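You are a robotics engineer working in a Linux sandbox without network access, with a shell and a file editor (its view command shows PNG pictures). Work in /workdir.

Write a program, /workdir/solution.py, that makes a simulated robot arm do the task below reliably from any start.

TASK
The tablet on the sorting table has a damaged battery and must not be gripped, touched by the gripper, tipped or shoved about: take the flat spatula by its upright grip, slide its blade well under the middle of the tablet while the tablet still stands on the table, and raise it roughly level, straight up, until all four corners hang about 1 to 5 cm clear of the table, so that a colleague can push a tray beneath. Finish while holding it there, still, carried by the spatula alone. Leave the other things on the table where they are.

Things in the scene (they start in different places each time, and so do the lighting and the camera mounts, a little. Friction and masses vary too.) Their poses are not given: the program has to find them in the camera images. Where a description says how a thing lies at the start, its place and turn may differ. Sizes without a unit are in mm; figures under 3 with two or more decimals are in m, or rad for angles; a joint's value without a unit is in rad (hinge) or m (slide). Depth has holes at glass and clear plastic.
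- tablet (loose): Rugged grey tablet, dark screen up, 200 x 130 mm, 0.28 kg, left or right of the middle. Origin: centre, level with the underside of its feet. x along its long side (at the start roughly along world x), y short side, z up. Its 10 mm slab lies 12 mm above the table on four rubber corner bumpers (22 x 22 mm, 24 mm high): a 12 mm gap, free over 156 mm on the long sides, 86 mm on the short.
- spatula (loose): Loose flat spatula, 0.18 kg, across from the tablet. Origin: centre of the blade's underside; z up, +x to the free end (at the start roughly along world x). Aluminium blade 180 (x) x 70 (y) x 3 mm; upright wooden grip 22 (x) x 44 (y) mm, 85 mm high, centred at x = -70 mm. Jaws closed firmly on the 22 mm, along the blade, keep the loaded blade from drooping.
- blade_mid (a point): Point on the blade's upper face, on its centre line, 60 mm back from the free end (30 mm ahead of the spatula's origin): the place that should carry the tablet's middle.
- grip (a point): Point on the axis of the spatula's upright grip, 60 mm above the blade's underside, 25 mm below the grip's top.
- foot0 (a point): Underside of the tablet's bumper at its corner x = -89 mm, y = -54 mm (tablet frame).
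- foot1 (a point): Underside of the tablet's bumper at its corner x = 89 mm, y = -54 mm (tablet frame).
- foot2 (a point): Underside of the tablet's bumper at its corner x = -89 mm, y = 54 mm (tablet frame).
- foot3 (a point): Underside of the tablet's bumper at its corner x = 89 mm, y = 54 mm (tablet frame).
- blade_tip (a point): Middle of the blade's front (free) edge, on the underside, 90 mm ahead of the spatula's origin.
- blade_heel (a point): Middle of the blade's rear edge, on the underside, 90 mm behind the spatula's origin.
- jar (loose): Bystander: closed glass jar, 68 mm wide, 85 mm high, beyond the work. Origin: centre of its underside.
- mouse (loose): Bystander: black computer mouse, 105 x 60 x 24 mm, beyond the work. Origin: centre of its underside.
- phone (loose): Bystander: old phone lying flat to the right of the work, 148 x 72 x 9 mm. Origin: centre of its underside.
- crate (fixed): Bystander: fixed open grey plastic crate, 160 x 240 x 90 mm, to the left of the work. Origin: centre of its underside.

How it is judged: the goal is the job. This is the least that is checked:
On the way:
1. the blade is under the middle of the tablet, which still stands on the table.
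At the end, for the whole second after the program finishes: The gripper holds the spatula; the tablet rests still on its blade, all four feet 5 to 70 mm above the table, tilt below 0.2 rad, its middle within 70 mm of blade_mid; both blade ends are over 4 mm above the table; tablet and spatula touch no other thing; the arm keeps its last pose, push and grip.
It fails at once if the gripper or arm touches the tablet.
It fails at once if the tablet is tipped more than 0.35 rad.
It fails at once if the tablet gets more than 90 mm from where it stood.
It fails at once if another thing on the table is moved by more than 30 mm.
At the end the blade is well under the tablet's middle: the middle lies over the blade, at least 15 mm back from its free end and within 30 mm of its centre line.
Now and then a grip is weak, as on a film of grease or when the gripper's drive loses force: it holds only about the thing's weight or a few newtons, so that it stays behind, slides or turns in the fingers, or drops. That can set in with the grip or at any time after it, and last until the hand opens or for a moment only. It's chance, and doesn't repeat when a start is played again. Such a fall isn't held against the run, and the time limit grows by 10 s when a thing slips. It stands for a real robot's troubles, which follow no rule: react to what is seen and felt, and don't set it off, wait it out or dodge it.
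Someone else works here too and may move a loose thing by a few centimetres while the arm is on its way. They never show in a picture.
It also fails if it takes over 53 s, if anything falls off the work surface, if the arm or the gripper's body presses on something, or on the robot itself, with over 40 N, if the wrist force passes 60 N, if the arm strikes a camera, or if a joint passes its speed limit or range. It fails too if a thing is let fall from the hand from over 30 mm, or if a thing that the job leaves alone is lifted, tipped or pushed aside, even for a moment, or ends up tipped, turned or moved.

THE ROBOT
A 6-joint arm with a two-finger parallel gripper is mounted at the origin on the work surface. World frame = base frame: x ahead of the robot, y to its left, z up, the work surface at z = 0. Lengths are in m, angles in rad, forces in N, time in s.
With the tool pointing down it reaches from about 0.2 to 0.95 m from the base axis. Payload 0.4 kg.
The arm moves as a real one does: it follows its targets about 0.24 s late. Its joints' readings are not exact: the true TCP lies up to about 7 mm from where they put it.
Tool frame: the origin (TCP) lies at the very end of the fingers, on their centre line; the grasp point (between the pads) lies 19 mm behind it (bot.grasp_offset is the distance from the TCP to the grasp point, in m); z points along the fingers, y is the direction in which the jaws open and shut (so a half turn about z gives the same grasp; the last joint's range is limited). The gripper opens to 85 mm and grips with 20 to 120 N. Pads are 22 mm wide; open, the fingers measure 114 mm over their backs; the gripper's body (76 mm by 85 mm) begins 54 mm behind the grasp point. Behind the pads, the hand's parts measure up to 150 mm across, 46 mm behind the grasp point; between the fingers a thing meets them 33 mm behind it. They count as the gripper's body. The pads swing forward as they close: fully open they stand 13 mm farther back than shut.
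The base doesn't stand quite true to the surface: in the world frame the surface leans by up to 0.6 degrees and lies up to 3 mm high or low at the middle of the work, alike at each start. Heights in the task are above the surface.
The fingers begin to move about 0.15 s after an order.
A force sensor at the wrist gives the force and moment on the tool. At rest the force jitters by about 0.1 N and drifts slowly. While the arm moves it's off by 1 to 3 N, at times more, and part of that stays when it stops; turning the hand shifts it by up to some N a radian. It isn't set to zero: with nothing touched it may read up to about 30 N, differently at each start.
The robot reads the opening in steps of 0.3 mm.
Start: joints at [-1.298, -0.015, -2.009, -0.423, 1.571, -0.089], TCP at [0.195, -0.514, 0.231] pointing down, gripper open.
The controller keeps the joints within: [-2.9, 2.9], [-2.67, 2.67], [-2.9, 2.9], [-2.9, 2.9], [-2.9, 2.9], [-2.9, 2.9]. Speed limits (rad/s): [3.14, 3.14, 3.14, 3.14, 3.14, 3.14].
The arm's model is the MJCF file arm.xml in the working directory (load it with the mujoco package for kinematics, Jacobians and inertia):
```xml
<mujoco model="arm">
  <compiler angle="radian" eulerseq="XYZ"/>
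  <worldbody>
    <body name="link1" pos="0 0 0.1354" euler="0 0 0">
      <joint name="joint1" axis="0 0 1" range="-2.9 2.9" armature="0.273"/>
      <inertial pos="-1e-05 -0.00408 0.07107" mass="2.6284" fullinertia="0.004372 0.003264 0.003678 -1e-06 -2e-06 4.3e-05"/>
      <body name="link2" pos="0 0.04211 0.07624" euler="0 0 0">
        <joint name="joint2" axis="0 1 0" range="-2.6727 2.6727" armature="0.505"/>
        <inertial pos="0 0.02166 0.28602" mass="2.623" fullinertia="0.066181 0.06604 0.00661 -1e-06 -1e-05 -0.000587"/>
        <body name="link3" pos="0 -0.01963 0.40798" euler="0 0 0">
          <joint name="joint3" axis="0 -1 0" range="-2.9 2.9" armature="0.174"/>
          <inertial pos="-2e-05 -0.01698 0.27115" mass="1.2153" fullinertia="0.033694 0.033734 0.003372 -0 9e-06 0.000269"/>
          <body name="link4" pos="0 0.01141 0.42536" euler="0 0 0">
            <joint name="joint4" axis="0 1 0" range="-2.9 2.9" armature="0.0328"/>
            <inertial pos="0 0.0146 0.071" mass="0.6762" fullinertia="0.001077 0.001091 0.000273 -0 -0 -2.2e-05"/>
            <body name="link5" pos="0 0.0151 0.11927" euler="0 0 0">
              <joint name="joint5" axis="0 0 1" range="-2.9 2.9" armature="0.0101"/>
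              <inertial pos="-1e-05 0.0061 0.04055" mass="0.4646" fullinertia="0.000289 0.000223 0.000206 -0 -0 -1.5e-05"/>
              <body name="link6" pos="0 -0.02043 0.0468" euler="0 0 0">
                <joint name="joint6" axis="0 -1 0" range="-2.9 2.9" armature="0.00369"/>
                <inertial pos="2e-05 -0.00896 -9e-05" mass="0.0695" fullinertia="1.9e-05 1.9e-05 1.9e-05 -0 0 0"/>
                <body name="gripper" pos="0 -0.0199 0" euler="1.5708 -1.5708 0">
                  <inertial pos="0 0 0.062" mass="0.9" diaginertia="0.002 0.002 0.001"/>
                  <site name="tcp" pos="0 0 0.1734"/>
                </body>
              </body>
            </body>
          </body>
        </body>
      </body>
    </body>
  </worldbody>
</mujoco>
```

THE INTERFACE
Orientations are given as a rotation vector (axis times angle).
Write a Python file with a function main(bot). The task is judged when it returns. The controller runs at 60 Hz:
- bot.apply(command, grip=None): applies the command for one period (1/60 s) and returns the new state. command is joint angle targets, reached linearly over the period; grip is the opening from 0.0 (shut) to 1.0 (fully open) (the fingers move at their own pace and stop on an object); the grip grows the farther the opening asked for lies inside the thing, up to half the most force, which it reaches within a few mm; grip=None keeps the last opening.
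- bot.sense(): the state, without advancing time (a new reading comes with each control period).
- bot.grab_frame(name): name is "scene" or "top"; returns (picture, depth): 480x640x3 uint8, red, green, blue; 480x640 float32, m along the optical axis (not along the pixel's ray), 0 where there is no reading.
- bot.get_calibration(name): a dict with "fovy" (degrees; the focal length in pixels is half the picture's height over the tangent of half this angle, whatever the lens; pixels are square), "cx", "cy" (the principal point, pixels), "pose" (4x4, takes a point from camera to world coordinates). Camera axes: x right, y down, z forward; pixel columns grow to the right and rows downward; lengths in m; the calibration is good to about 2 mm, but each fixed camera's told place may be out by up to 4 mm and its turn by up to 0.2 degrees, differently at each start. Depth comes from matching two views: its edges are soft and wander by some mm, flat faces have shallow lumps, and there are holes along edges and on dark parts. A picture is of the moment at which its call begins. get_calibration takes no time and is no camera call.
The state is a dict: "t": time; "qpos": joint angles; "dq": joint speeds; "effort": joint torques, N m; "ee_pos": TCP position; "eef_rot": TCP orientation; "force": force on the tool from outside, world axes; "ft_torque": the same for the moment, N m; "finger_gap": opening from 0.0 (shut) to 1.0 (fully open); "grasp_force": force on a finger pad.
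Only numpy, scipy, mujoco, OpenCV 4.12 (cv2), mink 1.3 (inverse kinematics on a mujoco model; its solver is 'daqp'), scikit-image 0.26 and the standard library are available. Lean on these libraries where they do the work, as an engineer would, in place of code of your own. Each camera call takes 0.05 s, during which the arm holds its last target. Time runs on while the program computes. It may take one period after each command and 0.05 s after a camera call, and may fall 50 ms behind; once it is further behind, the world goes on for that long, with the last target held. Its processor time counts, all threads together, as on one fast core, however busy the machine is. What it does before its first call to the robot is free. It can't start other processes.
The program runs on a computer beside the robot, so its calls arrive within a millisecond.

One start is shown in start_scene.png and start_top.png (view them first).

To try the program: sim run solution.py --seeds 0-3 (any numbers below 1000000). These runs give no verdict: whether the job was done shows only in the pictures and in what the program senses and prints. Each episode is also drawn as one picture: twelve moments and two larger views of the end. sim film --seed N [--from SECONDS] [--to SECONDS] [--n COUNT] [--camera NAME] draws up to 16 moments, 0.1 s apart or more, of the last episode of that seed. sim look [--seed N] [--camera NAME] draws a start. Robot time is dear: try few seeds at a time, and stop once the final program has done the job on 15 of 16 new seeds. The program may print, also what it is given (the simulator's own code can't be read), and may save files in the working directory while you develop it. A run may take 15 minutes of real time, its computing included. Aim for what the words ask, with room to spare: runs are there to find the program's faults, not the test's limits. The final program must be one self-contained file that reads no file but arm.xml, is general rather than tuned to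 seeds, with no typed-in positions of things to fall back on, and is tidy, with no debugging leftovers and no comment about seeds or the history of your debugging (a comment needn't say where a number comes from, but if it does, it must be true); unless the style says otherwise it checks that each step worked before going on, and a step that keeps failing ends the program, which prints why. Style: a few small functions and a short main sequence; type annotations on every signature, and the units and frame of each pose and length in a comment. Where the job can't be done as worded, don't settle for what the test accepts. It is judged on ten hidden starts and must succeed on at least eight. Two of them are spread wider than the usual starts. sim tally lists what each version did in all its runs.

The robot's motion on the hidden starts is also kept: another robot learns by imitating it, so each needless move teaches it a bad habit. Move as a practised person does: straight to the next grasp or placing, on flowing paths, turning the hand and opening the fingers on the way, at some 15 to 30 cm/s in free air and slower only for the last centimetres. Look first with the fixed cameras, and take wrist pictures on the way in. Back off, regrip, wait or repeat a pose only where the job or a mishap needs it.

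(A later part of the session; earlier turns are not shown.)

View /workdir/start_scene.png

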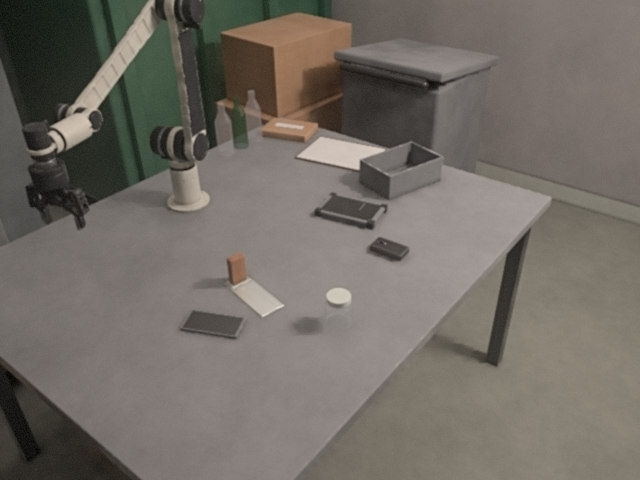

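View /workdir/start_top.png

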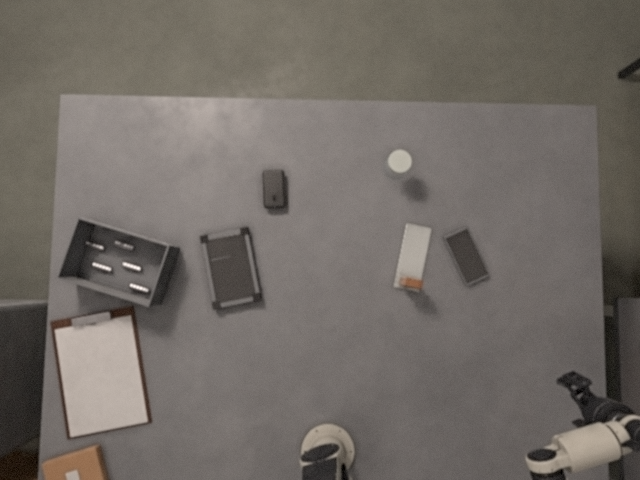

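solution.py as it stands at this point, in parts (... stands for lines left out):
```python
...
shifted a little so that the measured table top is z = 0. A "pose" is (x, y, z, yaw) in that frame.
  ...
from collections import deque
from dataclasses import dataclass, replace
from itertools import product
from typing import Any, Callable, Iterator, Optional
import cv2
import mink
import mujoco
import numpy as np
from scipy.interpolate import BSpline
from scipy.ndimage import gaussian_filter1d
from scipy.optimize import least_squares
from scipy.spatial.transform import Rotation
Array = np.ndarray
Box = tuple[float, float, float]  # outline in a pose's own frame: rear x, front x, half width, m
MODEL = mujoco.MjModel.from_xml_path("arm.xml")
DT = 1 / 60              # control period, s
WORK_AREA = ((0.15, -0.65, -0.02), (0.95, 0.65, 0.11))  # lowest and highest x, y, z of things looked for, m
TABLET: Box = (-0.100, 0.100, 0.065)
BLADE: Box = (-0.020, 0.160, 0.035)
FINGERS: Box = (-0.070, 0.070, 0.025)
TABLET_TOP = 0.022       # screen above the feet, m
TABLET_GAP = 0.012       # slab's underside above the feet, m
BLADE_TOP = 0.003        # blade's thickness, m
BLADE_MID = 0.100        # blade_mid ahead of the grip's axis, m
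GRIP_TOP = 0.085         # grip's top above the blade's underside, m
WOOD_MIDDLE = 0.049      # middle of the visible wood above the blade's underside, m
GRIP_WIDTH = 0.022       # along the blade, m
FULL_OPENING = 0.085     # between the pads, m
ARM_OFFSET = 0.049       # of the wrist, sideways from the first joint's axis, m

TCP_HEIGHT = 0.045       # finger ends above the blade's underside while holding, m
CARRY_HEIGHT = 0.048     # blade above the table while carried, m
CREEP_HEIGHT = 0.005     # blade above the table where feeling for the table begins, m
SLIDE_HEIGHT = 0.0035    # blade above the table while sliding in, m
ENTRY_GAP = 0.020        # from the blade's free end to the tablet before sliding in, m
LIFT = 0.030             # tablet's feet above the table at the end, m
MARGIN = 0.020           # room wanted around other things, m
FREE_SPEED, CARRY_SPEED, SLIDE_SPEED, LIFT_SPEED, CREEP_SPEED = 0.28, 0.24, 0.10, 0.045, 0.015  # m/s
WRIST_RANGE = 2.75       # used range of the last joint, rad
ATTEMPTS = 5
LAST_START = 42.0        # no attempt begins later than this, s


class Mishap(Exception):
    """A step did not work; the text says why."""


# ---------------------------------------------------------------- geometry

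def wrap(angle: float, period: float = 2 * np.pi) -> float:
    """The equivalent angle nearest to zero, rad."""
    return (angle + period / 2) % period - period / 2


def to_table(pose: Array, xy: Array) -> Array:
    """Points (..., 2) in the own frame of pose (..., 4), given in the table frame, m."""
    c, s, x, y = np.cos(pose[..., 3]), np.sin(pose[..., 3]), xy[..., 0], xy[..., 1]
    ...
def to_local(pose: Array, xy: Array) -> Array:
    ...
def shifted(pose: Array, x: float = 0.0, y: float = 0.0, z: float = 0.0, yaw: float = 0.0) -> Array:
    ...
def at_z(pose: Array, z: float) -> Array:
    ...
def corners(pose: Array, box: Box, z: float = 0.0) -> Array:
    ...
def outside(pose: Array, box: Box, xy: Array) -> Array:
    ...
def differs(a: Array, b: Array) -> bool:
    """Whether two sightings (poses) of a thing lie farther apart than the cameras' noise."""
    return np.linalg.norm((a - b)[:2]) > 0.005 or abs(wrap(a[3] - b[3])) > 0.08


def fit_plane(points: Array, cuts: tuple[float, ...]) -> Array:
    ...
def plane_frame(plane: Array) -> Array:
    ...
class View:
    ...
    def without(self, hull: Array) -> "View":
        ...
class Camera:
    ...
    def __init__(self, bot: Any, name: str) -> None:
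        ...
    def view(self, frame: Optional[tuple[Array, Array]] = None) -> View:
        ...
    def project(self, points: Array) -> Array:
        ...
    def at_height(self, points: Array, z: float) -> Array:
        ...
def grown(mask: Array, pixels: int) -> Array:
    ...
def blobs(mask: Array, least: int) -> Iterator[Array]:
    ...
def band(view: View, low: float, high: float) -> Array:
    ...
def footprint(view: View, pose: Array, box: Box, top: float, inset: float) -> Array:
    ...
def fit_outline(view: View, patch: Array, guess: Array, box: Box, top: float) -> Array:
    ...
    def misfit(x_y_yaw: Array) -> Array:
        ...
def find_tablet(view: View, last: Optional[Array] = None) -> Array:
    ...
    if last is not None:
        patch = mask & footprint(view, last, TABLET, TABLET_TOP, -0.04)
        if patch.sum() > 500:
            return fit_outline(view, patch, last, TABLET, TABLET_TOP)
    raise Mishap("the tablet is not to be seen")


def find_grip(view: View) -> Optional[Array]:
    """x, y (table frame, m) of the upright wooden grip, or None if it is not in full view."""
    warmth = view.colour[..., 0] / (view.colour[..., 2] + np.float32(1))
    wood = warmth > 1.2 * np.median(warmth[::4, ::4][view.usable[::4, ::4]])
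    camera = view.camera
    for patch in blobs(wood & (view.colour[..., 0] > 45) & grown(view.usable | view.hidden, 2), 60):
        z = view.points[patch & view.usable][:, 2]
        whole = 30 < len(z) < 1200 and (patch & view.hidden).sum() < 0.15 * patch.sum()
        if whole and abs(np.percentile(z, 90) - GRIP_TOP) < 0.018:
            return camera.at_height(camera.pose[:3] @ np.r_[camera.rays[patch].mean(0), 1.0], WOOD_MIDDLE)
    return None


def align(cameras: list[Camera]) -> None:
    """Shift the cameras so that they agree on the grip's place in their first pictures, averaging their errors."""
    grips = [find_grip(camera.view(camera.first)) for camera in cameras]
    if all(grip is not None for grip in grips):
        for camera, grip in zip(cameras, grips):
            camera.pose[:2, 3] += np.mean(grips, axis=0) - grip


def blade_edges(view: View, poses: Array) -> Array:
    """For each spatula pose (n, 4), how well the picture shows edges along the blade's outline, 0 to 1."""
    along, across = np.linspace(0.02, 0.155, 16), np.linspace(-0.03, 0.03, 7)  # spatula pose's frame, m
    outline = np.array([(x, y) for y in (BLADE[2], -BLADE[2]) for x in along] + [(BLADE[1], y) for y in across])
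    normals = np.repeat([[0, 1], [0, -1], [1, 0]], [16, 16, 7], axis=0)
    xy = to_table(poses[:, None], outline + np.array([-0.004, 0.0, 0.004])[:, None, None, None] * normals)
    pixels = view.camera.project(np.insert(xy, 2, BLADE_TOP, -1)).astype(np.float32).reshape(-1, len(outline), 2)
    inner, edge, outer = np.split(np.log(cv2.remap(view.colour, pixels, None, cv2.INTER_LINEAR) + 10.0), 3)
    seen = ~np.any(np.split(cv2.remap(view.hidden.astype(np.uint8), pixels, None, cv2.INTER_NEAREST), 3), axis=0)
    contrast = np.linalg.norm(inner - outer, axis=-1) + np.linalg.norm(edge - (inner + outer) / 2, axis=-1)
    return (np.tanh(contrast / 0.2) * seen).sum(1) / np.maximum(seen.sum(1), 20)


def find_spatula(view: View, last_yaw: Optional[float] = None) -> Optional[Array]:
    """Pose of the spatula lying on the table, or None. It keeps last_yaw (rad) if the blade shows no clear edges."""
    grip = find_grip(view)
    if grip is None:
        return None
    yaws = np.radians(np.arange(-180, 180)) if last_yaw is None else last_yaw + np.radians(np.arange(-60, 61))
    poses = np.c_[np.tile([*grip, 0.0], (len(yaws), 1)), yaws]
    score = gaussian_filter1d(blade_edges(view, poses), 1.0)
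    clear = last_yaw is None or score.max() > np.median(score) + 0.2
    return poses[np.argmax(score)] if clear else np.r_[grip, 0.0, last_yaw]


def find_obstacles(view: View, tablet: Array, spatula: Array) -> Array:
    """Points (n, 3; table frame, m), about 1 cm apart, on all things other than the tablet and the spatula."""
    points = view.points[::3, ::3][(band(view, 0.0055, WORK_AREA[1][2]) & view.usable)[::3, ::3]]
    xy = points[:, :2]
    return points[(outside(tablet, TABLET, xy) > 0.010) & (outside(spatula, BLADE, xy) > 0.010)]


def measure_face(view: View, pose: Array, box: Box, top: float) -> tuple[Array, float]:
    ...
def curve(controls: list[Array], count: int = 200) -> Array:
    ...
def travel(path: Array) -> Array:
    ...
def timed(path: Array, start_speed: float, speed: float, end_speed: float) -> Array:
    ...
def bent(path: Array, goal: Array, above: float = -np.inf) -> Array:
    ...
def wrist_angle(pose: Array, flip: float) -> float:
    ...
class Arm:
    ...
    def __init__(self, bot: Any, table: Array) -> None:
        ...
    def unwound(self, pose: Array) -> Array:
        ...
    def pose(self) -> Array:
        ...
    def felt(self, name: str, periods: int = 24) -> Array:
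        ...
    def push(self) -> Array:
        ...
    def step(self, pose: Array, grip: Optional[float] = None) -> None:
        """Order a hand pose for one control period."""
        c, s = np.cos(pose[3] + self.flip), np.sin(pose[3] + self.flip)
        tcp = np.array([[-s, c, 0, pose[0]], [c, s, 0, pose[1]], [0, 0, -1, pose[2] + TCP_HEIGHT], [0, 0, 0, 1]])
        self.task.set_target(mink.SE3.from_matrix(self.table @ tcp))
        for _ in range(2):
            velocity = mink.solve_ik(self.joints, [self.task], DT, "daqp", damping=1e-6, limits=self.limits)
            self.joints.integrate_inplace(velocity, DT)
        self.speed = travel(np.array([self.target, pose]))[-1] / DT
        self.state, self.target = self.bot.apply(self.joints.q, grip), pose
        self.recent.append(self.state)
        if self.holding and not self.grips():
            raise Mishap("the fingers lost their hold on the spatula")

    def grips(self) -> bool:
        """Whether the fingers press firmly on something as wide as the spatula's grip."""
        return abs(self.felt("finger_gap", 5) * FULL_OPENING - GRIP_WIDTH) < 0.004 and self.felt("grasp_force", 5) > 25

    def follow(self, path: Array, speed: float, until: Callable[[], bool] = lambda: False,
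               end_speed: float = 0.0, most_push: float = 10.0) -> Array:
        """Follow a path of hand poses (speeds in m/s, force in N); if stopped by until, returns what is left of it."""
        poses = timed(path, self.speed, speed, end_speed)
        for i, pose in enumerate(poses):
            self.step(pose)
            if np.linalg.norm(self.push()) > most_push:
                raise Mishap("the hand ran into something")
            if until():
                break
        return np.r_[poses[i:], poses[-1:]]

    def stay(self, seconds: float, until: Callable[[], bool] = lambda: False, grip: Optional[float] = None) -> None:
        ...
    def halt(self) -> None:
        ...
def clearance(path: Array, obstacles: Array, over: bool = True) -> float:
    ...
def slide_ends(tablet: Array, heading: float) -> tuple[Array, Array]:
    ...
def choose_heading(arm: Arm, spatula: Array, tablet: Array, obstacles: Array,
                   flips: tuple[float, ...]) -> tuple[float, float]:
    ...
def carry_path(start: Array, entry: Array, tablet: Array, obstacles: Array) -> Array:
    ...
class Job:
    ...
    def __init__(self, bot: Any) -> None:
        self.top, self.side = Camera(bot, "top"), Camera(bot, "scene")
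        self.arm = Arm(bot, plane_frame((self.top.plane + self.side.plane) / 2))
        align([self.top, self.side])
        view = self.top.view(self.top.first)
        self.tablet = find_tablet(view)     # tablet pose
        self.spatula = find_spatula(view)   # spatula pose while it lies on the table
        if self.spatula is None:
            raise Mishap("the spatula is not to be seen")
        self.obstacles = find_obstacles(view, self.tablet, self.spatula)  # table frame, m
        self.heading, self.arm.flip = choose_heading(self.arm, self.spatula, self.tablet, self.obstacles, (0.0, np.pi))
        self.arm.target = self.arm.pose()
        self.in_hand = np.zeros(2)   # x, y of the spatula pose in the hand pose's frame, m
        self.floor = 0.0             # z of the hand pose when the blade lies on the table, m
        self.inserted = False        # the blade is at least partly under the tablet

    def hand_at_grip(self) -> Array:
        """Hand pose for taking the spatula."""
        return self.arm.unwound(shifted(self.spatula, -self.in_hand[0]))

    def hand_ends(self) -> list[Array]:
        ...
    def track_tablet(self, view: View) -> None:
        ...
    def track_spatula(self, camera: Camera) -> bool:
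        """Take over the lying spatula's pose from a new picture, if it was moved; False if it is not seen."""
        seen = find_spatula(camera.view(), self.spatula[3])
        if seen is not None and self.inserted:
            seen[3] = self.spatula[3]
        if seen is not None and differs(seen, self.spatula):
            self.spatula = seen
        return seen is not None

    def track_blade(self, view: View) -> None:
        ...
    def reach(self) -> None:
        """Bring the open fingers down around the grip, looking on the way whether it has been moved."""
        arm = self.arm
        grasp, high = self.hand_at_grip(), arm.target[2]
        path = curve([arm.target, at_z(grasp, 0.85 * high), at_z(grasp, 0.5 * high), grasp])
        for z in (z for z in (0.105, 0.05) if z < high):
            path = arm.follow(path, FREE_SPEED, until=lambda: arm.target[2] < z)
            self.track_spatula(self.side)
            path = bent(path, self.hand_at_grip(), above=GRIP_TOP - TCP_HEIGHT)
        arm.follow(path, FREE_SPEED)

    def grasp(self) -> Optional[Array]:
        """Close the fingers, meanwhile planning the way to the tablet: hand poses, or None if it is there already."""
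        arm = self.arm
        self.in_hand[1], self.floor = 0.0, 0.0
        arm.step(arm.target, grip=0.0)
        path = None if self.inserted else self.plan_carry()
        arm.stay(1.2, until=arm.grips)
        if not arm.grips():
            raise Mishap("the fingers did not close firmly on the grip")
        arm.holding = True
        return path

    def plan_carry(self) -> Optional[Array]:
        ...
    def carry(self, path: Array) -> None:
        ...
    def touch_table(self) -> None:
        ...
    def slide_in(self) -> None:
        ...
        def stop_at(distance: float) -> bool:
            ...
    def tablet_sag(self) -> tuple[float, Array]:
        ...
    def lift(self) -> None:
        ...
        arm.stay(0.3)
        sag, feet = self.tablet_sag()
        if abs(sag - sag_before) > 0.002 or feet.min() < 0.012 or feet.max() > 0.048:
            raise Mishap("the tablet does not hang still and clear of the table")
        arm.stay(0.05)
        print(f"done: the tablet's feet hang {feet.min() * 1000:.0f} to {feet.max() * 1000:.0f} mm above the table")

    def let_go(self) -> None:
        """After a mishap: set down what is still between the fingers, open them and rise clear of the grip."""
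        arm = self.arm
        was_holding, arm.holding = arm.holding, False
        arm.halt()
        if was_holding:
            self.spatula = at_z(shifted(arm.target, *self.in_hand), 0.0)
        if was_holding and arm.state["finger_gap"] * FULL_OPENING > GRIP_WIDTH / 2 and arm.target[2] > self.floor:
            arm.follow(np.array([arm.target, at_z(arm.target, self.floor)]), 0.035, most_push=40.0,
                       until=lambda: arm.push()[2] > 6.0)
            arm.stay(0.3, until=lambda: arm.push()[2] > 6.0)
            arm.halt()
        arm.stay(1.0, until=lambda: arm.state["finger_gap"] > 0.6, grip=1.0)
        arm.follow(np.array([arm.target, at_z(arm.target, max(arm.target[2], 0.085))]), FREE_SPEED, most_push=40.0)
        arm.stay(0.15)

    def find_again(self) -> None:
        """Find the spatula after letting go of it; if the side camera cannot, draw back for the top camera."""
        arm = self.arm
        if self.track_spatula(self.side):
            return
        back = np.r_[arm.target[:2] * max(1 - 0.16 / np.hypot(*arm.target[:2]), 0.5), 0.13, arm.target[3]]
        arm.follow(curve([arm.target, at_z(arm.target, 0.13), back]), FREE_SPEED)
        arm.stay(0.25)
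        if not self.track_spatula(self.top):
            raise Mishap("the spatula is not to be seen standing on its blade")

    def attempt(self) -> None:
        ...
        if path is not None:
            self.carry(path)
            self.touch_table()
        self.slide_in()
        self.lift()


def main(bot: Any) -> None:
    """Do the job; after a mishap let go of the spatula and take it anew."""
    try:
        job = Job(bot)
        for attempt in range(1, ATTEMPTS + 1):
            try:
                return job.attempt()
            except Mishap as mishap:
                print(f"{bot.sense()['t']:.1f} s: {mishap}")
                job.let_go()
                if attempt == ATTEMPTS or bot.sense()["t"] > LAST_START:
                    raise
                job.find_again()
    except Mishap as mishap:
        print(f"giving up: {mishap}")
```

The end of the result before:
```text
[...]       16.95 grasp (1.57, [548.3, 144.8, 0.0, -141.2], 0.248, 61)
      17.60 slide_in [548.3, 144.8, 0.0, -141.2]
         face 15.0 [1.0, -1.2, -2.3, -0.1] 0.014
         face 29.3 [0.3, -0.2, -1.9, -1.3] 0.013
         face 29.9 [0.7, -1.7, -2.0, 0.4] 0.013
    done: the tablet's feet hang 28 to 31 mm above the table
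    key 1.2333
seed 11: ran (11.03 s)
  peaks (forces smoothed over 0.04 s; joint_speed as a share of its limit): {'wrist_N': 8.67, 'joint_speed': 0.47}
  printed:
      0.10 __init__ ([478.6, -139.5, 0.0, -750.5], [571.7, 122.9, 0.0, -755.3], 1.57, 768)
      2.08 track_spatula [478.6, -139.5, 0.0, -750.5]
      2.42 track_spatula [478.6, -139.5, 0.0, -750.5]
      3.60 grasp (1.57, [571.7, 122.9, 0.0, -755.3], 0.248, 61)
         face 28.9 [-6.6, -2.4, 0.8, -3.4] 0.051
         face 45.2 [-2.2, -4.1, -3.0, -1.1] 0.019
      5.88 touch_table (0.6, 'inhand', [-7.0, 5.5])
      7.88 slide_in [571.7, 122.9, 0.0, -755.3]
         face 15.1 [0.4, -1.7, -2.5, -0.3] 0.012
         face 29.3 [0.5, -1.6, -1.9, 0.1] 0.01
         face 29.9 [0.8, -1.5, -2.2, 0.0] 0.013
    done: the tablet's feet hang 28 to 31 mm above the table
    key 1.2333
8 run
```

```bash
cd /workdir; ls -la data | tail -14; python3 - <<'E'
import pickle,numpy as np
L=pickle.load(open('data/r1.2177.pkl','rb'))['log']
for s in L:
    if 3.5<s['t']<4.4: print(round(s['t'],2),s['ee_pos'].round(4),round(s['finger_gap']*85,1),round(s['grasp_force'],1),s['force'].round(1),s['ft_torque'].round(2),s['g'])
E
sim film --seed 10 --from 3 --to 7.5 --n 12 --camera scene
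```

```text
-rw-r--r-- 1 agent agent 12904202 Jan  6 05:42 g214151598.pkl
-rw-r--r-- 1 agent agent 12904202 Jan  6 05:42 g214156375.pkl
-rw-r--r-- 1 agent agent 12904202 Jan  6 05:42 g214156452.pkl
-rw-r--r-- 1 agent agent 26104900 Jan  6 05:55 r1.2009.pkl
-rw-r--r-- 1 agent agent 28306727 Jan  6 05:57 r1.2071.pkl
-rw-r--r-- 1 agent agent 28309647 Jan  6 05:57 r1.2150.pkl
-rw-r--r-- 1 agent agent 28276350 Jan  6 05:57 r1.2157.pkl
-rw-r--r-- 1 agent agent 34860398 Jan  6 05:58 r1.2177.pkl
-rw-r--r-- 1 agent agent 26143453 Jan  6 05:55 r1.2236.pkl
-rw-r--r-- 1 agent agent 26127092 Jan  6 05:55 r1.2267.pkl
-rw-r--r-- 1 agent agent 28330671 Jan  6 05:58 r1.2273.pkl
-rw-r--r-- 1 agent agent 28276350 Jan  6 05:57 r1.2278.pkl
-rw-r--r-- 1 agent agent 26142285 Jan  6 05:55 r1.2279.pkl
-rw-r--r-- 1 agent agent 50114489 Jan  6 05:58 r1.2333.pkl
3.52 [ 0.5274 -0.1186  0.0406] 33.3 0.0 [-0.3  0.4  6.6] [ 0.07 -0.08  0.02] None
3.53 [ 0.5274 -0.1186  0.0405] 30.6 0.0 [-0.2  0.6  6.7] [ 0.07 -0.09  0.01] None
3.55 [ 0.5273 -0.1187  0.0405] 28.2 0.0 [0.2 0.5 6.9] [ 0.05 -0.13  0.01] None
3.57 [ 0.5273 -0.1188  0.0404] 25.4 0.0 [0.  0.4 6.5] [ 0.05 -0.11  0.01] None
3.58 [ 0.5272 -0.1189  0.0404] 22.7 0.7 [-1.5  0.7  8.1] [ 0.13  0.14 -0.02] None
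3.6 [ 0.5275 -0.1191  0.0407] 21.1 61.3 [-0.9  1.5 10.1] [ 0.05 -0.12  0.01] None
3.62 [ 0.5277 -0.1191  0.0408] 21.1 60.5 [ 2.2 -0.3  7.3] [-0.01 -0.3   0.  ] None
3.63 [ 0.5275 -0.1189  0.0406] 21.1 61.2 [-0.7  0.8  8.7] [-0.06 -0.51  0.01] None
3.65 [ 0.5275 -0.119   0.0406] 21.1 60.7 [-0.8  0.7  7.1] [ 0.03 -0.18  0.02] None
3.67 [ 0.5276 -0.119   0.0406] 21.1 60.6 [0.6 0.4 7. ] [-0.01 -0.31  0.02] None
3.68 [ 0.5275 -0.119   0.0406] 21.1 60.7 [0.1 0.7 7.3] [-0.04 -0.43  0.01] None
3.7 [ 0.5275 -0.119   0.0406] 21.1 60.7 [-0.1  0.5  7.2] [-0.01 -0.3   0.  ] None
3.72 [ 0.5275 -0.119   0.0406] 21.1 60.7 [0.1 0.5 7. ] [-0.03 -0.39  0.02] None
3.73 [ 0.5275 -0.119   0.0406] 21.1 60.7 [0.  0.7 7. ] [-0.01 -0.35  0.02] None
3.75 [ 0.5275 -0.1189  0.0406] 21.1 60.7 [0.1 0.6 6.9] [-0.02 -0.36  0.02] None
3.77 [ 0.5275 -0.119   0.0406] 21.1 60.5 [-0.2  0.1  7.1] [-0.02 -0.37  0.01] None
3.78 [ 0.5275 -0.119   0.0406] 21.1 60.5 [0.  0.7 7.3] [-0.01 -0.36  0.  ] None
3.8 [ 0.5275 -0.119   0.0406] 21.1 60.5 [0.4 0.8 7.2] [-0.07 -0.5   0.01] None
3.82 [ 0.5275 -0.119   0.0406] 21.1 60.5 [1.  0.5 7.1] [-0.09 -0.58  0.02] None
3.83 [ 0.5273 -0.1189  0.0407] 21.7 32.1 [1.  0.5 7.3] [-0.05 -0.47  0.01] None
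3.85 [ 0.527  -0.1189  0.0408] 21.7 17.9 [0.9 0.1 6.3] [-0.04 -0.44  0.01] None
3.87 [ 0.5267 -0.1188  0.0411] 21.9 10.7 [1.3 0.1 6. ] [-0.02 -0.37  0.  ] None
3.88 [ 0.5264 -0.1187  0.0414] 21.9 8.3 [ 1.  -0.1  5.6] [-0.   -0.31  0.01] None
3.9 [ 0.5261 -0.1187  0.042 ] 21.9 7.1 [0.7 0.2 5.2] [ 0.03 -0.17  0.01] None
3.92 [ 0.5257 -0.1186  0.0426] 21.9 6.6 [0.5 1.  4.5] [ 0.03 -0.22  0.01] None
3.93 [ 0.5255 -0.1186  0.0435] 21.9 6.1 [0.9 0.1 4.5] [ 0.01 -0.27 -0.01] None
3.95 [ 0.5254 -0.1186  0.0446] 21.9 5.6 [0.2 0.7 5.9] [ 0.04 -0.14 -0.  ] None
3.97 [ 0.5256 -0.1188  0.0456] 21.9 5.0 [-0.6  1.4  6.7] [ 0.05 -0.11  0.01] None
3.98 [ 0.5258 -0.119   0.0463] 21.9 6.0 [0.6 0.5 7.5] [-0.   -0.3   0.02] None
4.0 [ 0.5258 -0.1191  0.0464] 21.9 6.8 [ 0.3 -0.1  7.7] [-0.01 -0.33  0.01] None
4.02 [ 0.5257 -0.119   0.0463] 21.9 6.6 [0.4 0.4 6.8] [-0.03 -0.34 -0.  ] None
4.03 [ 0.5255 -0.1189  0.0461] 21.9 6.2 [-0.7  0.8  5.8] [ 0.01 -0.26  0.  ] None
4.05 [ 0.5256 -0.1188  0.0461] 21.9 5.9 [-1.3  1.   6. ] [ 0.05 -0.14 -0.01] None
4.07 [ 0.5259 -0.1189  0.0461] 21.9 4.8 [-0.2  0.7  6.5] [ 0.02 -0.23  0.01] None
4.08 [ 0.5261 -0.1189  0.046 ] 21.9 4.4 [-0.4  0.5  6.6] [ 0.03 -0.21  0.01] None
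4.1 [ 0.5262 -0.1188  0.0458] 21.9 5.4 [-0.8  0.6  6.1] [ 0.03 -0.2   0.01] None
4.12 [ 0.5264 -0.1188  0.0456] 21.9 5.4 [-1.   0.3  6.6] [ 0.04 -0.16  0.02] None
4.13 [ 0.5266 -0.1188  0.0454] 21.9 4.6 [-0.7  0.5  6.9] [ 0.05 -0.17  0.02] None
4.15 [ 0.5268 -0.1189  0.0452] 21.9 3.9 [-0.6  0.3  7.1] [ 0.06 -0.17  0.01] None
4.17 [ 0.5269 -0.1188  0.0449] 21.9 3.5 [-0.6  0.2  6.8] [ 0.05 -0.14  0.01] None
4.18 [ 0.527  -0.1188  0.0446] 21.9 3.3 [-0.6  0.7  6.8] [ 0.06 -0.13  0.01] None
4.2 [ 0.527  -0.1188  0.0443] 21.9 3.1 [-1.1  0.6  6.7] [ 0.06 -0.12  0.01] None
4.22 [ 0.5271 -0.1188  0.044 ] 21.9 3.3 [-0.9  0.8  6.5] [ 0.05 -0.14  0.03] None
4.23 [ 0.5272 -0.1188  0.0438] 21.9 4.0 [-1.1  0.7  6.7] [ 0.05 -0.15  0.02] None
4.25 [ 0.5273 -0.1188  0.0436] 21.9 4.8 [-0.5  0.6  6.8] [ 0.04 -0.17  0.02] None
4.27 [ 0.5274 -0.1188  0.0434] 21.9 5.3 [-0.5  0.7  6.8] [ 0.04 -0.19  0.02] None
4.28 [ 0.5274 -0.1188  0.0432] 21.9 5.6 [-0.1  0.9  6.9] [ 0.04 -0.19  0.02] None
4.3 [ 0.5275 -0.1188  0.043 ] 21.9 5.8 [-0.3  0.7  7.3] [ 0.04 -0.19  0.01] None
4.32 [ 0.5275 -0.1188  0.0428] 21.9 5.9 [0.  0.6 7.3] [ 0.02 -0.23  0.02] None
4.33 [ 0.5275 -0.1187  0.0426] 21.9 5.9 [0.1 0.8 6.9] [ 0.02 -0.25  0.01] None
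4.35 [ 0.5275 -0.1187  0.0425] 21.9 5.9 [-0.1  0.7  7.2] [ 0.02 -0.27  0.02] None
4.37 [ 0.5275 -0.1187  0.0423] 21.9 5.9 [0.  0.8 7.2] [ 0.   -0.28  0.01] None
4.38 [ 0.5275 -0.1187  0.0422] 21.9 5.9 [0.1 1.  7.3] [ 0.01 -0.31  0.02] None
picture: /workdir/pics/part_0_10.png
```

View /workdir/pics/part_0_10.png

```bash
cd /workdir; python3 - <<'E'
import pickle,numpy as np
d=pickle.load(open('data/r1.2333.pkl','rb'));L=d['log']
print([(f[0],round(f[1]['t'],2)) for f in d['frames']])
for s in L[::2]:
    if 3.0<s['t']<3.4 or 13.3<s['t']<14.3: print(round(s['t'],2),s['ee_pos'].round(4),round(s['finger_gap']*85,1),round(s['grasp_force'],1),s['force'].round(1),s['ft_torque'].round(2),s['g'])
E
```

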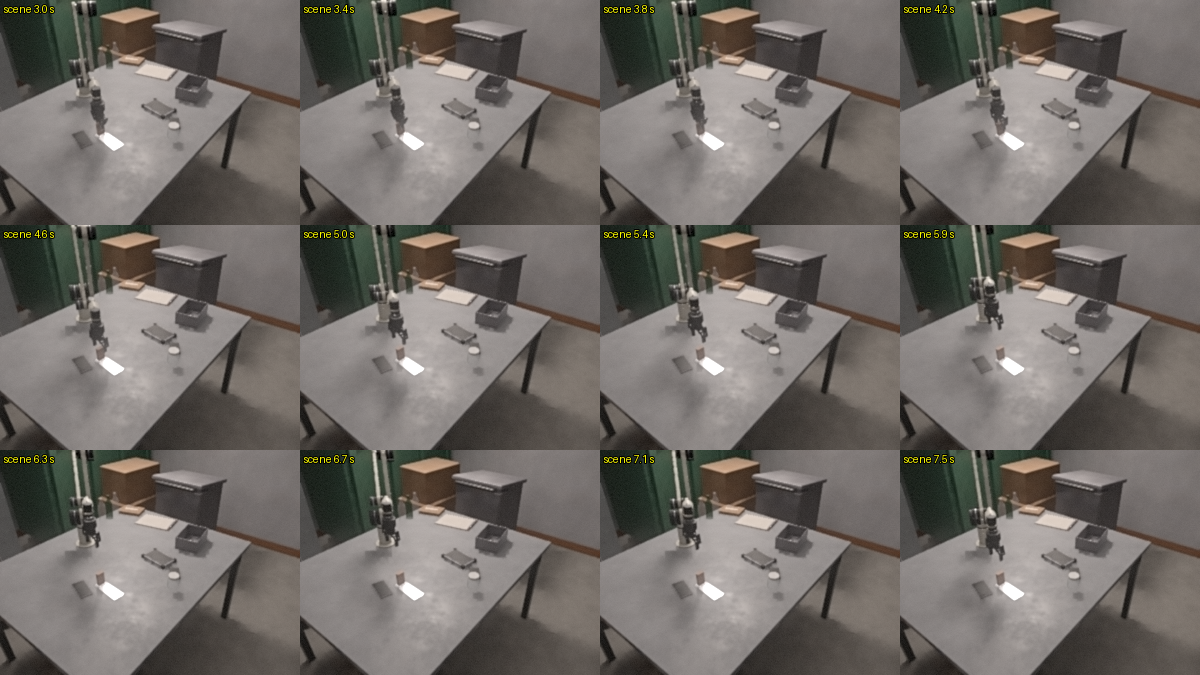

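```text
[('top', 0.0), ('scene', 0.05), ('scene', 1.53), ('scene', 1.85), ('top', 2.4), ('scene', 5.12), ('top', 6.58), ('scene', 7.22), ('scene', 7.58), ('top', 8.13), ('top', 9.32), ('top', 10.12), ('top', 11.47), ('top', 12.0), ('top', 12.65), ('scene', 15.4), ('scene', 15.78), ('top', 17.1), ('top', 17.17), ('top', 17.23), ('top', 18.43), ('top', 19.02), ('top', 19.37)]
3.02 [ 0.44   -0.2717  0.0445] 21.4 62.5 [ 1.9 13.2 10.3] [ 0.01  0.06 -0.37] None
3.05 [ 0.44   -0.2719  0.0446] 21.4 62.1 [ 3.1 12.3  8. ] [-0.06 -0.05 -0.36] None
3.08 [ 0.44   -0.2719  0.0445] 21.4 62.2 [ 2.6 12.7  8.9] [ 0.03 -0.06 -0.37] None
3.12 [ 0.44   -0.2719  0.0445] 21.4 62.2 [ 2.4 12.5  9.2] [ 0.   -0.06 -0.37] None
3.15 [ 0.44   -0.2719  0.0445] 21.1 60.3 [ 3.2 13.1  9.3] [-0.01 -0.17 -0.36] None
3.18 [ 0.4399 -0.2719  0.0445] 21.1 60.3 [ 2.5 12.5  8.4] [-0.15 -0.2  -0.37] None
3.22 [ 0.4396 -0.2716  0.0446] 21.7 24.6 [ 2.7 12.1  8.7] [-0.16 -0.16 -0.38] None
3.25 [ 0.4392 -0.2713  0.045 ] 21.9 8.3 [ 2.4 12.6  7.3] [-0.11 -0.03 -0.37] None
3.28 [ 0.4386 -0.2709  0.0459] 21.9 5.7 [ 2.1 12.9  7. ] [-0.09  0.07 -0.39] None
3.32 [ 0.4382 -0.2707  0.0475] 21.9 4.8 [ 1.3 13.3  7. ] [-0.04  0.18 -0.38] None
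3.35 [ 0.4386 -0.2709  0.049 ] 21.9 4.1 [ 2.9 12.5  8.6] [-0.1   0.06 -0.37] None
3.38 [ 0.4386 -0.2708  0.049 ] 21.9 4.2 [ 3.1 12.9  8.3] [-0.11  0.   -0.37] None
13.32 [0.5374 0.0422 0.0491] 21.1 61.3 [ 2.6 12.2  6.2] [-0.44  0.23 -0.28] None
13.35 [0.5375 0.0431 0.0491] 21.1 61.3 [ 2.3 12.5  5.8] [-0.44  0.23 -0.27] None
13.38 [0.5376 0.0439 0.0491] 21.1 61.3 [ 2.3 12.6  6.1] [-0.43  0.23 -0.28] None
13.42 [0.5377 0.0445 0.0492] 21.1 61.3 [ 2.4 12.2  6. ] [-0.45  0.24 -0.28] None
13.45 [0.5378 0.0449 0.0493] 21.1 61.3 [ 2.7 12.2  6. ] [-0.45  0.24 -0.28] None
13.48 [0.5377 0.0453 0.0493] 21.1 61.3 [ 2.8 12.2  6.1] [-0.45  0.25 -0.28] None
13.52 [0.5376 0.0456 0.0492] 21.1 61.2 [ 2.8 12.6  6.4] [-0.45  0.23 -0.27] None
13.55 [0.5374 0.0458 0.0492] 21.1 61.2 [ 2.8 12.6  6. ] [-0.45  0.26 -0.28] None
13.58 [0.5372 0.0459 0.0496] 21.7 32.1 [ 2.5 12.   6. ] [-0.45  0.28 -0.27] None
13.62 [0.5372 0.046  0.0504] 21.7 15.5 [ 1.9 12.4  6.3] [-0.45  0.26 -0.28] None
13.65 [0.5374 0.0461 0.0517] 21.7 12.8 [ 2.4 12.1  6.7] [-0.44  0.24 -0.28] None
13.68 [0.5375 0.0462 0.053 ] 21.1 62.9 [ 1.6 12.6  5.8] [-0.44  0.26 -0.28] None
13.72 [0.5378 0.0463 0.0542] 21.1 62.9 [ 2.  12.5  7. ] [-0.45  0.27 -0.28] None
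13.75 [0.5381 0.0463 0.0547] 21.1 62.9 [ 2.9 12.7  7.1] [-0.46  0.2  -0.28] None
13.78 [0.5379 0.0462 0.0545] 21.1 62.9 [ 1.9 11.9  5.6] [-0.48  0.29 -0.27] None
13.82 [0.538  0.0463 0.0546] 21.1 62.9 [ 2.1 11.9  5.8] [-0.46  0.3  -0.27] None
13.85 [0.5386 0.0462 0.0548] 21.1 62.9 [ 3.  11.8  6.3] [-0.47  0.23 -0.28] None
13.88 [0.5389 0.0462 0.0547] 21.1 62.9 [ 2.5 12.3  6.2] [-0.48  0.25 -0.27] None
13.92 [0.5392 0.0463 0.0543] 21.1 62.9 [ 2.6 12.4  6.5] [-0.46  0.26 -0.27] None
13.95 [0.5394 0.0462 0.0539] 21.1 62.9 [ 2.4 12.5  6.2] [-0.48  0.24 -0.28] None
13.98 [0.5395 0.0462 0.0533] 21.1 62.9 [ 2.1 12.3  6.6] [-0.47  0.24 -0.28] None
14.02 [0.5394 0.0462 0.0525] 21.1 62.9 [ 2.3 12.4  5.6] [-0.48  0.26 -0.28] None
14.05 [0.5398 0.0462 0.0522] 21.1 64.1 [ 0.4 13.  13.2] [-0.53  0.7  -0.28] None
14.08 [0.5403 0.0462 0.0522] 21.1 64.2 [ 0.6 11.9 15.1] [-0.56  0.8  -0.3 ] None
14.12 [0.5407 0.0461 0.0522] 21.1 64.7 [ 0.6 12.2 18.2] [-0.64  1.03 -0.28] 1.0
14.15 [0.541  0.0461 0.0522] 21.1 64.9 [ 0.6 12.  19.5] [-0.64  1.12 -0.29] 1.0
14.18 [0.541  0.0461 0.0522] 21.1 64.9 [ 0.6 12.1 19.3] [-0.62  1.06 -0.28] 1.0
14.22 [0.541  0.0461 0.0522] 21.1 64.8 [ 0.1 12.1 18.7] [-0.63  1.16 -0.29] 1.0
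14.25 [0.5411 0.0461 0.0522] 21.1 64.8 [ 0.8 12.1 17.7] [-0.64  1.01 -0.28] 1.0
14.28 [0.5404 0.0467 0.0515] 24.6 0.0 [ 2.8 13.1  8.3] [-0.42  0.23 -0.3 ] 1.0
```

```bash
cd /workdir; cat > t2.py <<'E'
import pickle,glob,time
from solution import *
class B:
    def __init__(s,d): s.d=d
    def get_calibration(s,n): return s.d['cal'][n]
    def grab_frame(s,n): return [f for f in s.d['frames'] if f[0]==n][0][2]
def dgrip(view,near):
    out=[]
    for p in blobs(view.usable&(view.points[...,2]>.06),30):
        P=view.points[p]
        if np.linalg.norm(P[:,:2].mean(0)-near)<.1:
            xy=view.camera.at_height(P,.08)
            out.append((len(P),int((grown(p,1)&view.hidden).sum()),np.round(sorted(cv2.minAreaRect(P[:,:2].copy())[1]),3).tolist(),round(float(np.percentile(P[:,2],90)),3),((xy.mean(0)-near)*1e3).round(1).tolist(),((P[:,:2].mean(0)-near)*1e3).round(1).tolist()))
    return out
def yaw2(view,g,y0):
    ps=np.array([shifted(np.r_[g,0,y0+a],0,dy) for dy in np.arange(-8,9,2)*1e-3 for a in np.radians(np.arange(-20,21))])
    sc=gaussian_filter1d(blade_edges(view,ps).reshape(9,-1),1,axis=1); i=np.unravel_index(sc.argmax(),sc.shape); return int(i[0]*2-8),int(i[1]-20),round(float(sc.max()),2),round(float(np.median(sc)),2)
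if __name__=='__main__':
  for f in sorted(glob.glob('data/r*.pkl')):
    d=pickle.load(open(f,'rb')); b=B(d); C={n:Camera(b,n) for n in('top','scene')}
    S=find_spatula(C['top'].view()); dT=(find_tablet(C['scene'].view())-find_tablet(C['top'].view()))[:2]; C['scene'].pose[:2,3]-=dT
    print(f,(dT*1e3).round(1))
    for n,st,fr in d['frames'][:4]:
        if n=='top' and st['t']>1: continue
        v=C[n].view(fr); g=find_grip(v); o=dgrip(v,S[:2])
        print('  ',n,round(st['t'],1),None if g is None else ((g-S[:2])*1e3).round(1),o,yaw2(v,S[:2]+np.array(o[0][4])/1e3,S[3]) if o else '')
E
python3 t2.py
```

```text
data/r1.2009.pkl [ 0.6 -3.9]
   top 0.0 [0. 0.] [(146, 0, [0.021, 0.046], 0.087, [-1.8, 4.4], [-1.8, 4.6])] (2, -3, 0.99, 0.38)
   scene 0.1 [-4.7  3.7] [(172, 0, [0.035, 0.065], 0.084, [4.3, -3.1], [-0.4, 1.3])] (6, 1, 0.88, 0.33)
   scene 1.8 [-4.5  3.6] [(176, 0, [0.036, 0.071], 0.084, [2.0, -2.0], [-3.5, 2.9])] (8, -1, 0.98, 0.35)
data/r1.2071.pkl [ 8.  -4.1]
   top 0.0 [0. 0.] [(148, 0, [0.022, 0.046], 0.086, [-1.7, -4.5], [-1.6, -4.4])] (0, 2, 0.98, 0.4)
   scene 0.1 [-0.1 -2.8] [(105, 0, [0.033, 0.075], 0.081, [4.6, -14.2], [-3.7, -2.8])] (8, 3, 0.65, 0.37)
   scene 3.0 [-0.1 -2.5] [(106, 0, [0.033, 0.066], 0.081, [5.2, -12.5], [-3.4, -0.8])] (8, 2, 0.64, 0.36)
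   scene 3.4 [-0.1 -2.9] [(101, 0, [0.033, 0.065], 0.081, [3.7, -11.9], [-4.0, -1.3])] (8, 1, 0.65, 0.38)
data/r1.2150.pkl [ 4.9 -7.3]
   top 0.0 [0. 0.] [(126, 0, [0.021, 0.044], 0.086, [-3.0, -2.4], [-3.0, -2.4])] (0, 2, 0.91, 0.4)
   scene 0.1 [-5.1 -1.7] [(152, 0, [0.05, 0.062], 0.081, [0.7, -6.6], [-6.0, 3.0])] (2, 2, 0.86, 0.29)
   scene 2.9 [-5.  -1.8] [(134, 0, [0.042, 0.067], 0.081, [1.9, -9.4], [-4.7, -0.0])] (4, 2, 0.83, 0.27)
   scene 3.3 [-4.9 -2.1] [(147, 0, [0.044, 0.06], 0.082, [2.6, -7.3], [-3.5, 1.5])] (2, 2, 0.84, 0.28)
data/r1.2157.pkl [ 7.4 -2.1]
   top 0.0 [0. 0.] [(132, 0, [0.021, 0.044], 0.086, [-1.3, 3.9], [-1.3, 3.8])] (-2, -1, 0.97, 0.42)
   scene 0.1 [-2.4  0.3] [(152, 0, [0.031, 0.068], 0.082, [5.5, -5.3], [-0.5, 0.5])] (8, -1, 0.86, 0.4)
   scene 1.8 [-2.2  0.1] [(146, 0, [0.034, 0.06], 0.083, [4.2, -5.9], [-2.1, 0.2])] (8, 0, 0.9, 0.39)
   scene 2.1 [-2.  -0.2] [(149, 0, [0.035, 0.074], 0.083, [2.7, -4.7], [-3.5, 1.3])] (8, -1, 0.91, 0.4)
data/r1.2177.pkl [10. -7.]
   top 0.0 [0. 0.] [(141, 0, [0.023, 0.042], 0.084, [-1.8, 4.7], [-1.7, 4.6])] (-2, 0, 0.98, 0.36)
   scene 0.1 [-3.   4.9] [(179, 0, [0.049, 0.051], 0.085, [4.5, 3.4], [-0.4, 8.5])] (8, -2, 0.72, 0.27)
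   scene 2.1 [-2.4  4.9] [(178, 0, [0.043, 0.061], 0.084, [4.0, 2.0], [-2.3, 8.5])] (4, 0, 0.75, 0.32)
   scene 2.4 [ 6.7 18. ] [(167, 0, [0.045, 0.061], 0.082, [13.5, 13.3], [6.5, 20.6])] (8, -1, 0.73, 0.32)
data/r1.2236.pkl [  7.  -13.4]
   top 0.0 [0. 0.] [(134, 0, [0.022, 0.044], 0.085, [-2.0, -1.5], [-1.9, -1.4])] (2, 0, 0.92, 0.39)
   scene 0.1 [ 1.6 -2.4] [(140, 0, [0.039, 0.069], 0.087, [3.9, -6.4], [-0.2, -1.2])] (8, 1, 0.89, 0.37)
   scene 2.9 [ 1.6 -2.5] [(131, 0, [0.036, 0.078], 0.085, [4.1, -5.6], [-1.3, 1.5])] (4, 3, 0.88, 0.38)
data/r1.2267.pkl [-3.2 -0.4]
   top 0.0 [0. 0.] [(126, 0, [0.022, 0.04], 0.086, [-2.5, 3.7], [-2.6, 3.8])] (0, -2, 0.94, 0.42)
   scene 0.1 [-0.9  5.6] [(155, 0, [0.035, 0.06], 0.084, [5.1, -1.3], [-0.8, 4.8])] (2, 1, 0.54, 0.27)
   scene 2.2 [15.8 -3.1] [(143, 0, [0.029, 0.07], 0.086, [22.7, -8.5], [18.7, -4.3])] (-4, 3, 0.63, 0.28)
data/r1.2273.pkl [-1.1 -3.5]
   top 0.0 [0. 0.] [(152, 0, [0.023, 0.049], 0.087, [-2.8, -2.8], [-2.8, -2.7])] (2, 0, 0.96, 0.37)
   scene 0.1 [  2.6 -13.9] [(95, 0, [0.025, 0.081], 0.083, [2.9, -12.6], [-3.7, -3.4])] (8, 4, 0.91, 0.28)
   scene 3.1 [  1.8 -11.7] [(88, 0, [0.025, 0.079], 0.083, [2.6, -8.5], [-3.6, 0.2])] (6, 3, 0.89, 0.31)
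   scene 3.6 [-16.5 -22.7] [(93, 0, [0.027, 0.063], 0.081, [-13.3, -23.3], [-21.1, -12.7])] (8, 5, 0.83, 0.25)
data/r1.2278.pkl [ 3.  -4.4]
   top 0.0 [0. 0.] [(141, 0, [0.021, 0.046], 0.086, [-1.9, 3.1], [-2.0, 3.0])] (0, -2, 0.99, 0.41)
   scene 0.1 [0.9 3.5] [(152, 0, [0.039, 0.058], 0.083, [5.4, -1.1], [-1.4, 5.1])] (0, 0, 0.73, 0.36)
   scene 1.8 [0.5 3.5] [(157, 0, [0.039, 0.067], 0.084, [4.6, -0.6], [-1.5, 4.9])] (6, -3, 0.76, 0.4)
   scene 2.1 [1.  3.3] [(149, 0, [0.038, 0.069], 0.083, [6.5, -0.5], [-0.7, 6.0])] (8, -4, 0.73, 0.4)
data/r1.2279.pkl [ 0.1 -3.4]
   top 0.0 [0. 0.] [(143, 0, [0.023, 0.044], 0.087, [-2.4, -0.5], [-2.5, -0.5])] (2, 0, 0.97, 0.47)
   scene 0.1 [ 0.7 -0.5] [(142, 0, [0.041, 0.056], 0.084, [5.5, -6.0], [-0.0, 1.6])] (4, -1, 0.67, 0.39)
   scene 3.0 [-12.   20.5] [(139, 0, [0.042, 0.071], 0.083, [-7.1, 13.6], [-13.3, 22.1])] (8, -2, 0.69, 0.41)
data/r1.2333.pkl [5.9 1.5]
   top 0.0 [0. 0.] [(135, 0, [0.021, 0.047], 0.085, [-0.0, 6.8], [-0.1, 6.2])] (-2, -2, 0.99, 0.4)
   scene 0.1 None [(173, 0, [0.047, 0.051], 0.081, [7.2, -2.1], [-0.9, 4.6])] (8, -2, 0.84, 0.29)
   scene 1.5 None [(191, 0, [0.045, 0.063], 0.083, [6.2, -1.4], [-1.0, 4.6])] (8, -2, 0.82, 0.29)
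   scene 1.9 None [(179, 0, [0.049, 0.053], 0.082, [5.8, -2.8], [-1.6, 3.3])] (8, -2, 0.81, 0.3)
```

```bash
cd /workdir; cat > ed.py <<'E'
s=open('solution.py').read()
def rep(a,b):
    global s
    assert s.count(a)==1,a
    s=s.replace(a,b)
def between(a,b,new):
    global s
    i=s.index(a); j=s.index(b,i); s=s[:i]+new+s[j:]
between('def find_grip(','def blade_edges(','''def find_grip(view: View, near: Optional[Array] = None) -> Optional[Array]:
    """x, y of the upright grip if in full view: the fitting post closest to near, or the brownest; table frame, m."""
    posts = []
    for patch in blobs(view.usable & (view.points[..., 2] > 0.06), 50):
        points = view.points[patch]
        thin, wide = sorted(cv2.minAreaRect(points[:, :2].copy())[1])
        fits = thin < 0.058 and wide < 0.1 and abs(np.percentile(points[:, 2], 90) - GRIP_TOP) < 0.015
        if fits and (grown(patch, 1) & view.hidden).sum() < 10:
            xy, (red, _, blue) = points[:, :2].mean(0).astype(float), view.colour[patch].mean(0)
            if near is None or np.linalg.norm(xy - near) < 0.12:
                posts.append((blue / red if near is None else np.linalg.norm(xy - near), xy))
    return min(posts, key=lambda post: post[0])[1] if posts else None


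def align(top: Camera, side: Camera) -> None:
    """Shift the cameras so that they agree on the grip's place in their first pictures, averaging their errors."""
    from_top = find_grip(top.view(top.first))
    from_side = None if from_top is None else find_grip(side.view(side.first), from_top)
    if from_side is not None:
        top.pose[:2, 3] += (from_side - from_top) / 2
        side.pose[:2, 3] -= (from_side - from_top) / 2


''')
rep('align([self.top, self.side])','align(self.top, self.side)')
between('def find_spatula(','def find_obstacles(','''def find_spatula(view: View, last: Optional[Array] = None) -> Optional[Array]:
    """Pose of the spatula lying on the table, or None. It keeps the last pose's yaw if the blade shows no edges."""
    grip = find_grip(view, None if last is None else last[:2])
    if grip is None:
        return None
    yaws = np.arange(-np.pi, np.pi, 0.025) if last is None else last[3] + np.arange(-0.8, 0.8, 0.025)
    poses = np.c_[np.tile([*grip, 0.0], (len(yaws), 1)), yaws]
    tries = [np.c_[to_table(poses, np.array([0.0, y])), poses[:, 2:]] for y in np.linspace(-0.008, 0.008, 5)]
    score = gaussian_filter1d(blade_edges(view, np.concatenate(tries)).reshape(len(tries), -1).max(0), 1.0)
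    clear = last is None or score.max() > np.median(score) + 0.15
    return poses[np.argmax(score)] if clear else np.r_[grip, 0.0, last[3]]


''')
rep('find_spatula(camera.view(), self.spatula[3])','find_spatula(camera.view(), self.spatula)')
rep('''WOOD_MIDDLE = 0.049      # middle of the visible wood above the blade's underside, m
''','')
rep('> 0.005 or abs(wrap(a[3] - b[3])) > 0.08','> 0.005 or abs(wrap(a[3] - b[3])) > 0.1')
rep('''says why."""

''','''says why."""


class WeakHold(Mishap):
    """The fingers do not press firmly on the grip."""

''')
rep('raise Mishap("the fingers lost','raise WeakHold("the fingers lost')
rep('raise Mishap("the fingers did not','raise WeakHold("the fingers did not')
between('    def grips(','    def follow(','''    def spans_grip(self) -> bool:
        """Whether the fingers stand as far apart as the spatula's grip is wide."""
        return abs(self.felt("finger_gap", 5) * FULL_OPENING - GRIP_WIDTH) < 0.004

    def grips(self) -> bool:
        """Whether the fingers press firmly on the spatula's grip."""
        return self.spans_grip() and self.felt("grasp_force", 5) > 25

''')
between('    def let_go(','    def find_again(','''    def set_down(self) -> None:
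        """After a mishap: stop, and lower what is still between the fingers until it rests on the table."""
        arm = self.arm
        was_holding, arm.holding = arm.holding, False
        arm.halt()
        if not was_holding:
            return
        self.spatula = at_z(shifted(arm.target, *self.in_hand), 0.0)
        if arm.state["finger_gap"] * FULL_OPENING > GRIP_WIDTH / 2 and arm.target[2] > self.floor:
            arm.follow(np.array([arm.target, at_z(arm.target, self.floor)]), 0.035, most_push=40.0,
                       until=lambda: arm.push()[2] > 5.0)
            arm.stay(0.25, until=lambda: arm.push()[2] > 5.0)
            arm.halt()

    def let_go(self, back_off: bool) -> None:
        """Open the fingers; with back_off, also rise clear of the grip."""
        arm = self.arm
        arm.stay(1.0, until=lambda: arm.state["finger_gap"] > 0.5, grip=1.0 if back_off else 0.7)
        if back_off:
            arm.follow(np.array([arm.target, at_z(arm.target, max(arm.target[2], 0.09))]), FREE_SPEED, most_push=40.0)
            arm.stay(0.15)

''')
between('def main(','XXXX' if 0 else '    except Mishap as mishap:\n        print(f"giving','''def main(bot: Any) -> None:
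    """Do the job. After a mishap take the spatula anew: on the spot if the fingers are still around its grip."""
    try:
        job, on_the_spot = Job(bot), False
        for attempt in range(1, ATTEMPTS + 1):
            try:
                return job.attempt()
            except Mishap as mishap:
                print(f"{bot.sense()['t']:.1f} s: {mishap}")
                job.set_down()
                on_the_spot = isinstance(mishap, WeakHold) and job.arm.spans_grip() and not on_the_spot
                job.let_go(back_off=not on_the_spot)
                if attempt == ATTEMPTS or bot.sense()["t"] > LAST_START:
                    raise
                if not on_the_spot:
                    job.find_again()
''')
rep('''        return self.arm.unwound(shifted(self.spatula, -self.in_hand[0]))''','''        return self.arm.unwound(shifted(self.spatula, -self.in_hand[0]))''')
rep('''        path = curve([arm.target, at_z(grasp, 0.85 * high), at_z(grasp, 0.5 * high), grasp])
''','''        path = curve([arm.target, at_z(grasp, 0.85 * high), at_z(grasp, 0.5 * high), grasp])
''')
open('solution.py','w').write(s)
E
python3 ed.py
cat > t3.py <<'E'
from t2 import *
for f in sorted(glob.glob('data/r*.pkl')):
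    d=pickle.load(open(f,'rb')); b=B(d); t=time.process_time(); C={n:Camera(b,n) for n in('top','scene')}; align(C['top'],C['scene'])
    S=find_spatula(C['top'].view()); print(f,S.round(3),round(time.process_time()-t,3))
    for n,st,fr in d['frames']:
        if n=='scene':
            t=time.process_time(); s=find_spatula(C[n].view(fr),S); print('    ',round(st['t'],1),None if s is None else ((s-S)*1e3).round(),round(time.process_time()-t,3))
E
python3 t3.py
```

```text
data/r1.2009.pkl [ 0.495 -0.235  0.     0.233] 0.143
     0.1 [0. 0. 0. 0.] 0.023
     1.8 [-3.  2.  0.  0.] 0.021
data/r1.2071.pkl [ 0.494  0.146  0.    -0.192] 0.135
     0.1 [-0.  0.  0.  0.] 0.022
     3.0 [  0.   2.   0. -25.] 0.021
     3.4 [ -0.   1.   0. -25.] 0.02
data/r1.2150.pkl [ 0.569  0.108  0.    -0.592] 0.116
     0.1 [  0.  -0.   0. -25.] 0.022
     2.9 [  1.  -3.   0. -25.] 0.022
     3.3 [  2.  -2.   0. -25.] 0.022
data/r1.2157.pkl [ 0.488 -0.184  0.     0.108] 0.1
     0.1 [  0.  -0.   0. -25.] 0.017
     1.8 [-2. -0.  0.  0.] 0.016
     2.1 [-3.  1.  0.  0.] 0.018
data/r1.2177.pkl [ 0.518 -0.128  0.    -0.292] 0.106
     0.1 [ -0.   0.   0. -50.] 0.019
     2.1 [ -2.  -0.   0. -50.] 0.02
     2.4 [  7.  12.   0. -25.] 0.019
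     5.8 [11.  9.  0.  0.] 0.02
     6.1 [ 12.  11.   0. -25.] 0.023
data/r1.2236.pkl [ 0.478  0.106  0.    -0.142] 0.103
     0.1 [0. 0. 0. 0.] 0.023
     2.9 [-1.  3.  0.  0.] 0.017
data/r1.2267.pkl [ 0.508 -0.118  0.    -0.067] 0.101
     0.1 [ 0.  0.  0. 50.] 0.021
     2.2 [19. -9.  0. 25.] 0.02
data/r1.2273.pkl [0.511 0.2   0.    0.233] 0.102
     0.1 [0. 0. 0. 0.] 0.022
     3.1 [0. 4. 0. 0.] 0.024
     3.6 [-17.  -9.   0.   0.] 0.023
data/r1.2278.pkl [ 0.435 -0.157  0.    -0.217] 0.097
     0.1 [  0.   0.   0. -50.] 0.02
     1.8 [ -0.  -0.   0. -50.] 0.024
     2.1 [  1.   1.   0. -50.] 0.021
data/r1.2279.pkl [ 0.565  0.095  0.    -0.342] 0.113
     0.1 [ -0.  -0.   0. -25.] 0.023
     3.0 [-13.  21.   0. -25.] 0.022
data/r1.2333.pkl [ 0.442 -0.265  0.    -0.142] 0.129
     0.1 [  0.   0.   0. -25.] 0.021
     1.5 [ -0.   0.   0. -25.] 0.022
     1.9 [ -1.  -1.   0. -25.] 0.022
     5.1 [-1. -2.  0. 25.] 0.023
     7.2 [ 2. -0.  0. 25.] 0.021
     7.6 [-0. -1.  0. 25.] 0.02
     15.4 None 0.016
     15.8 None 0.015
```

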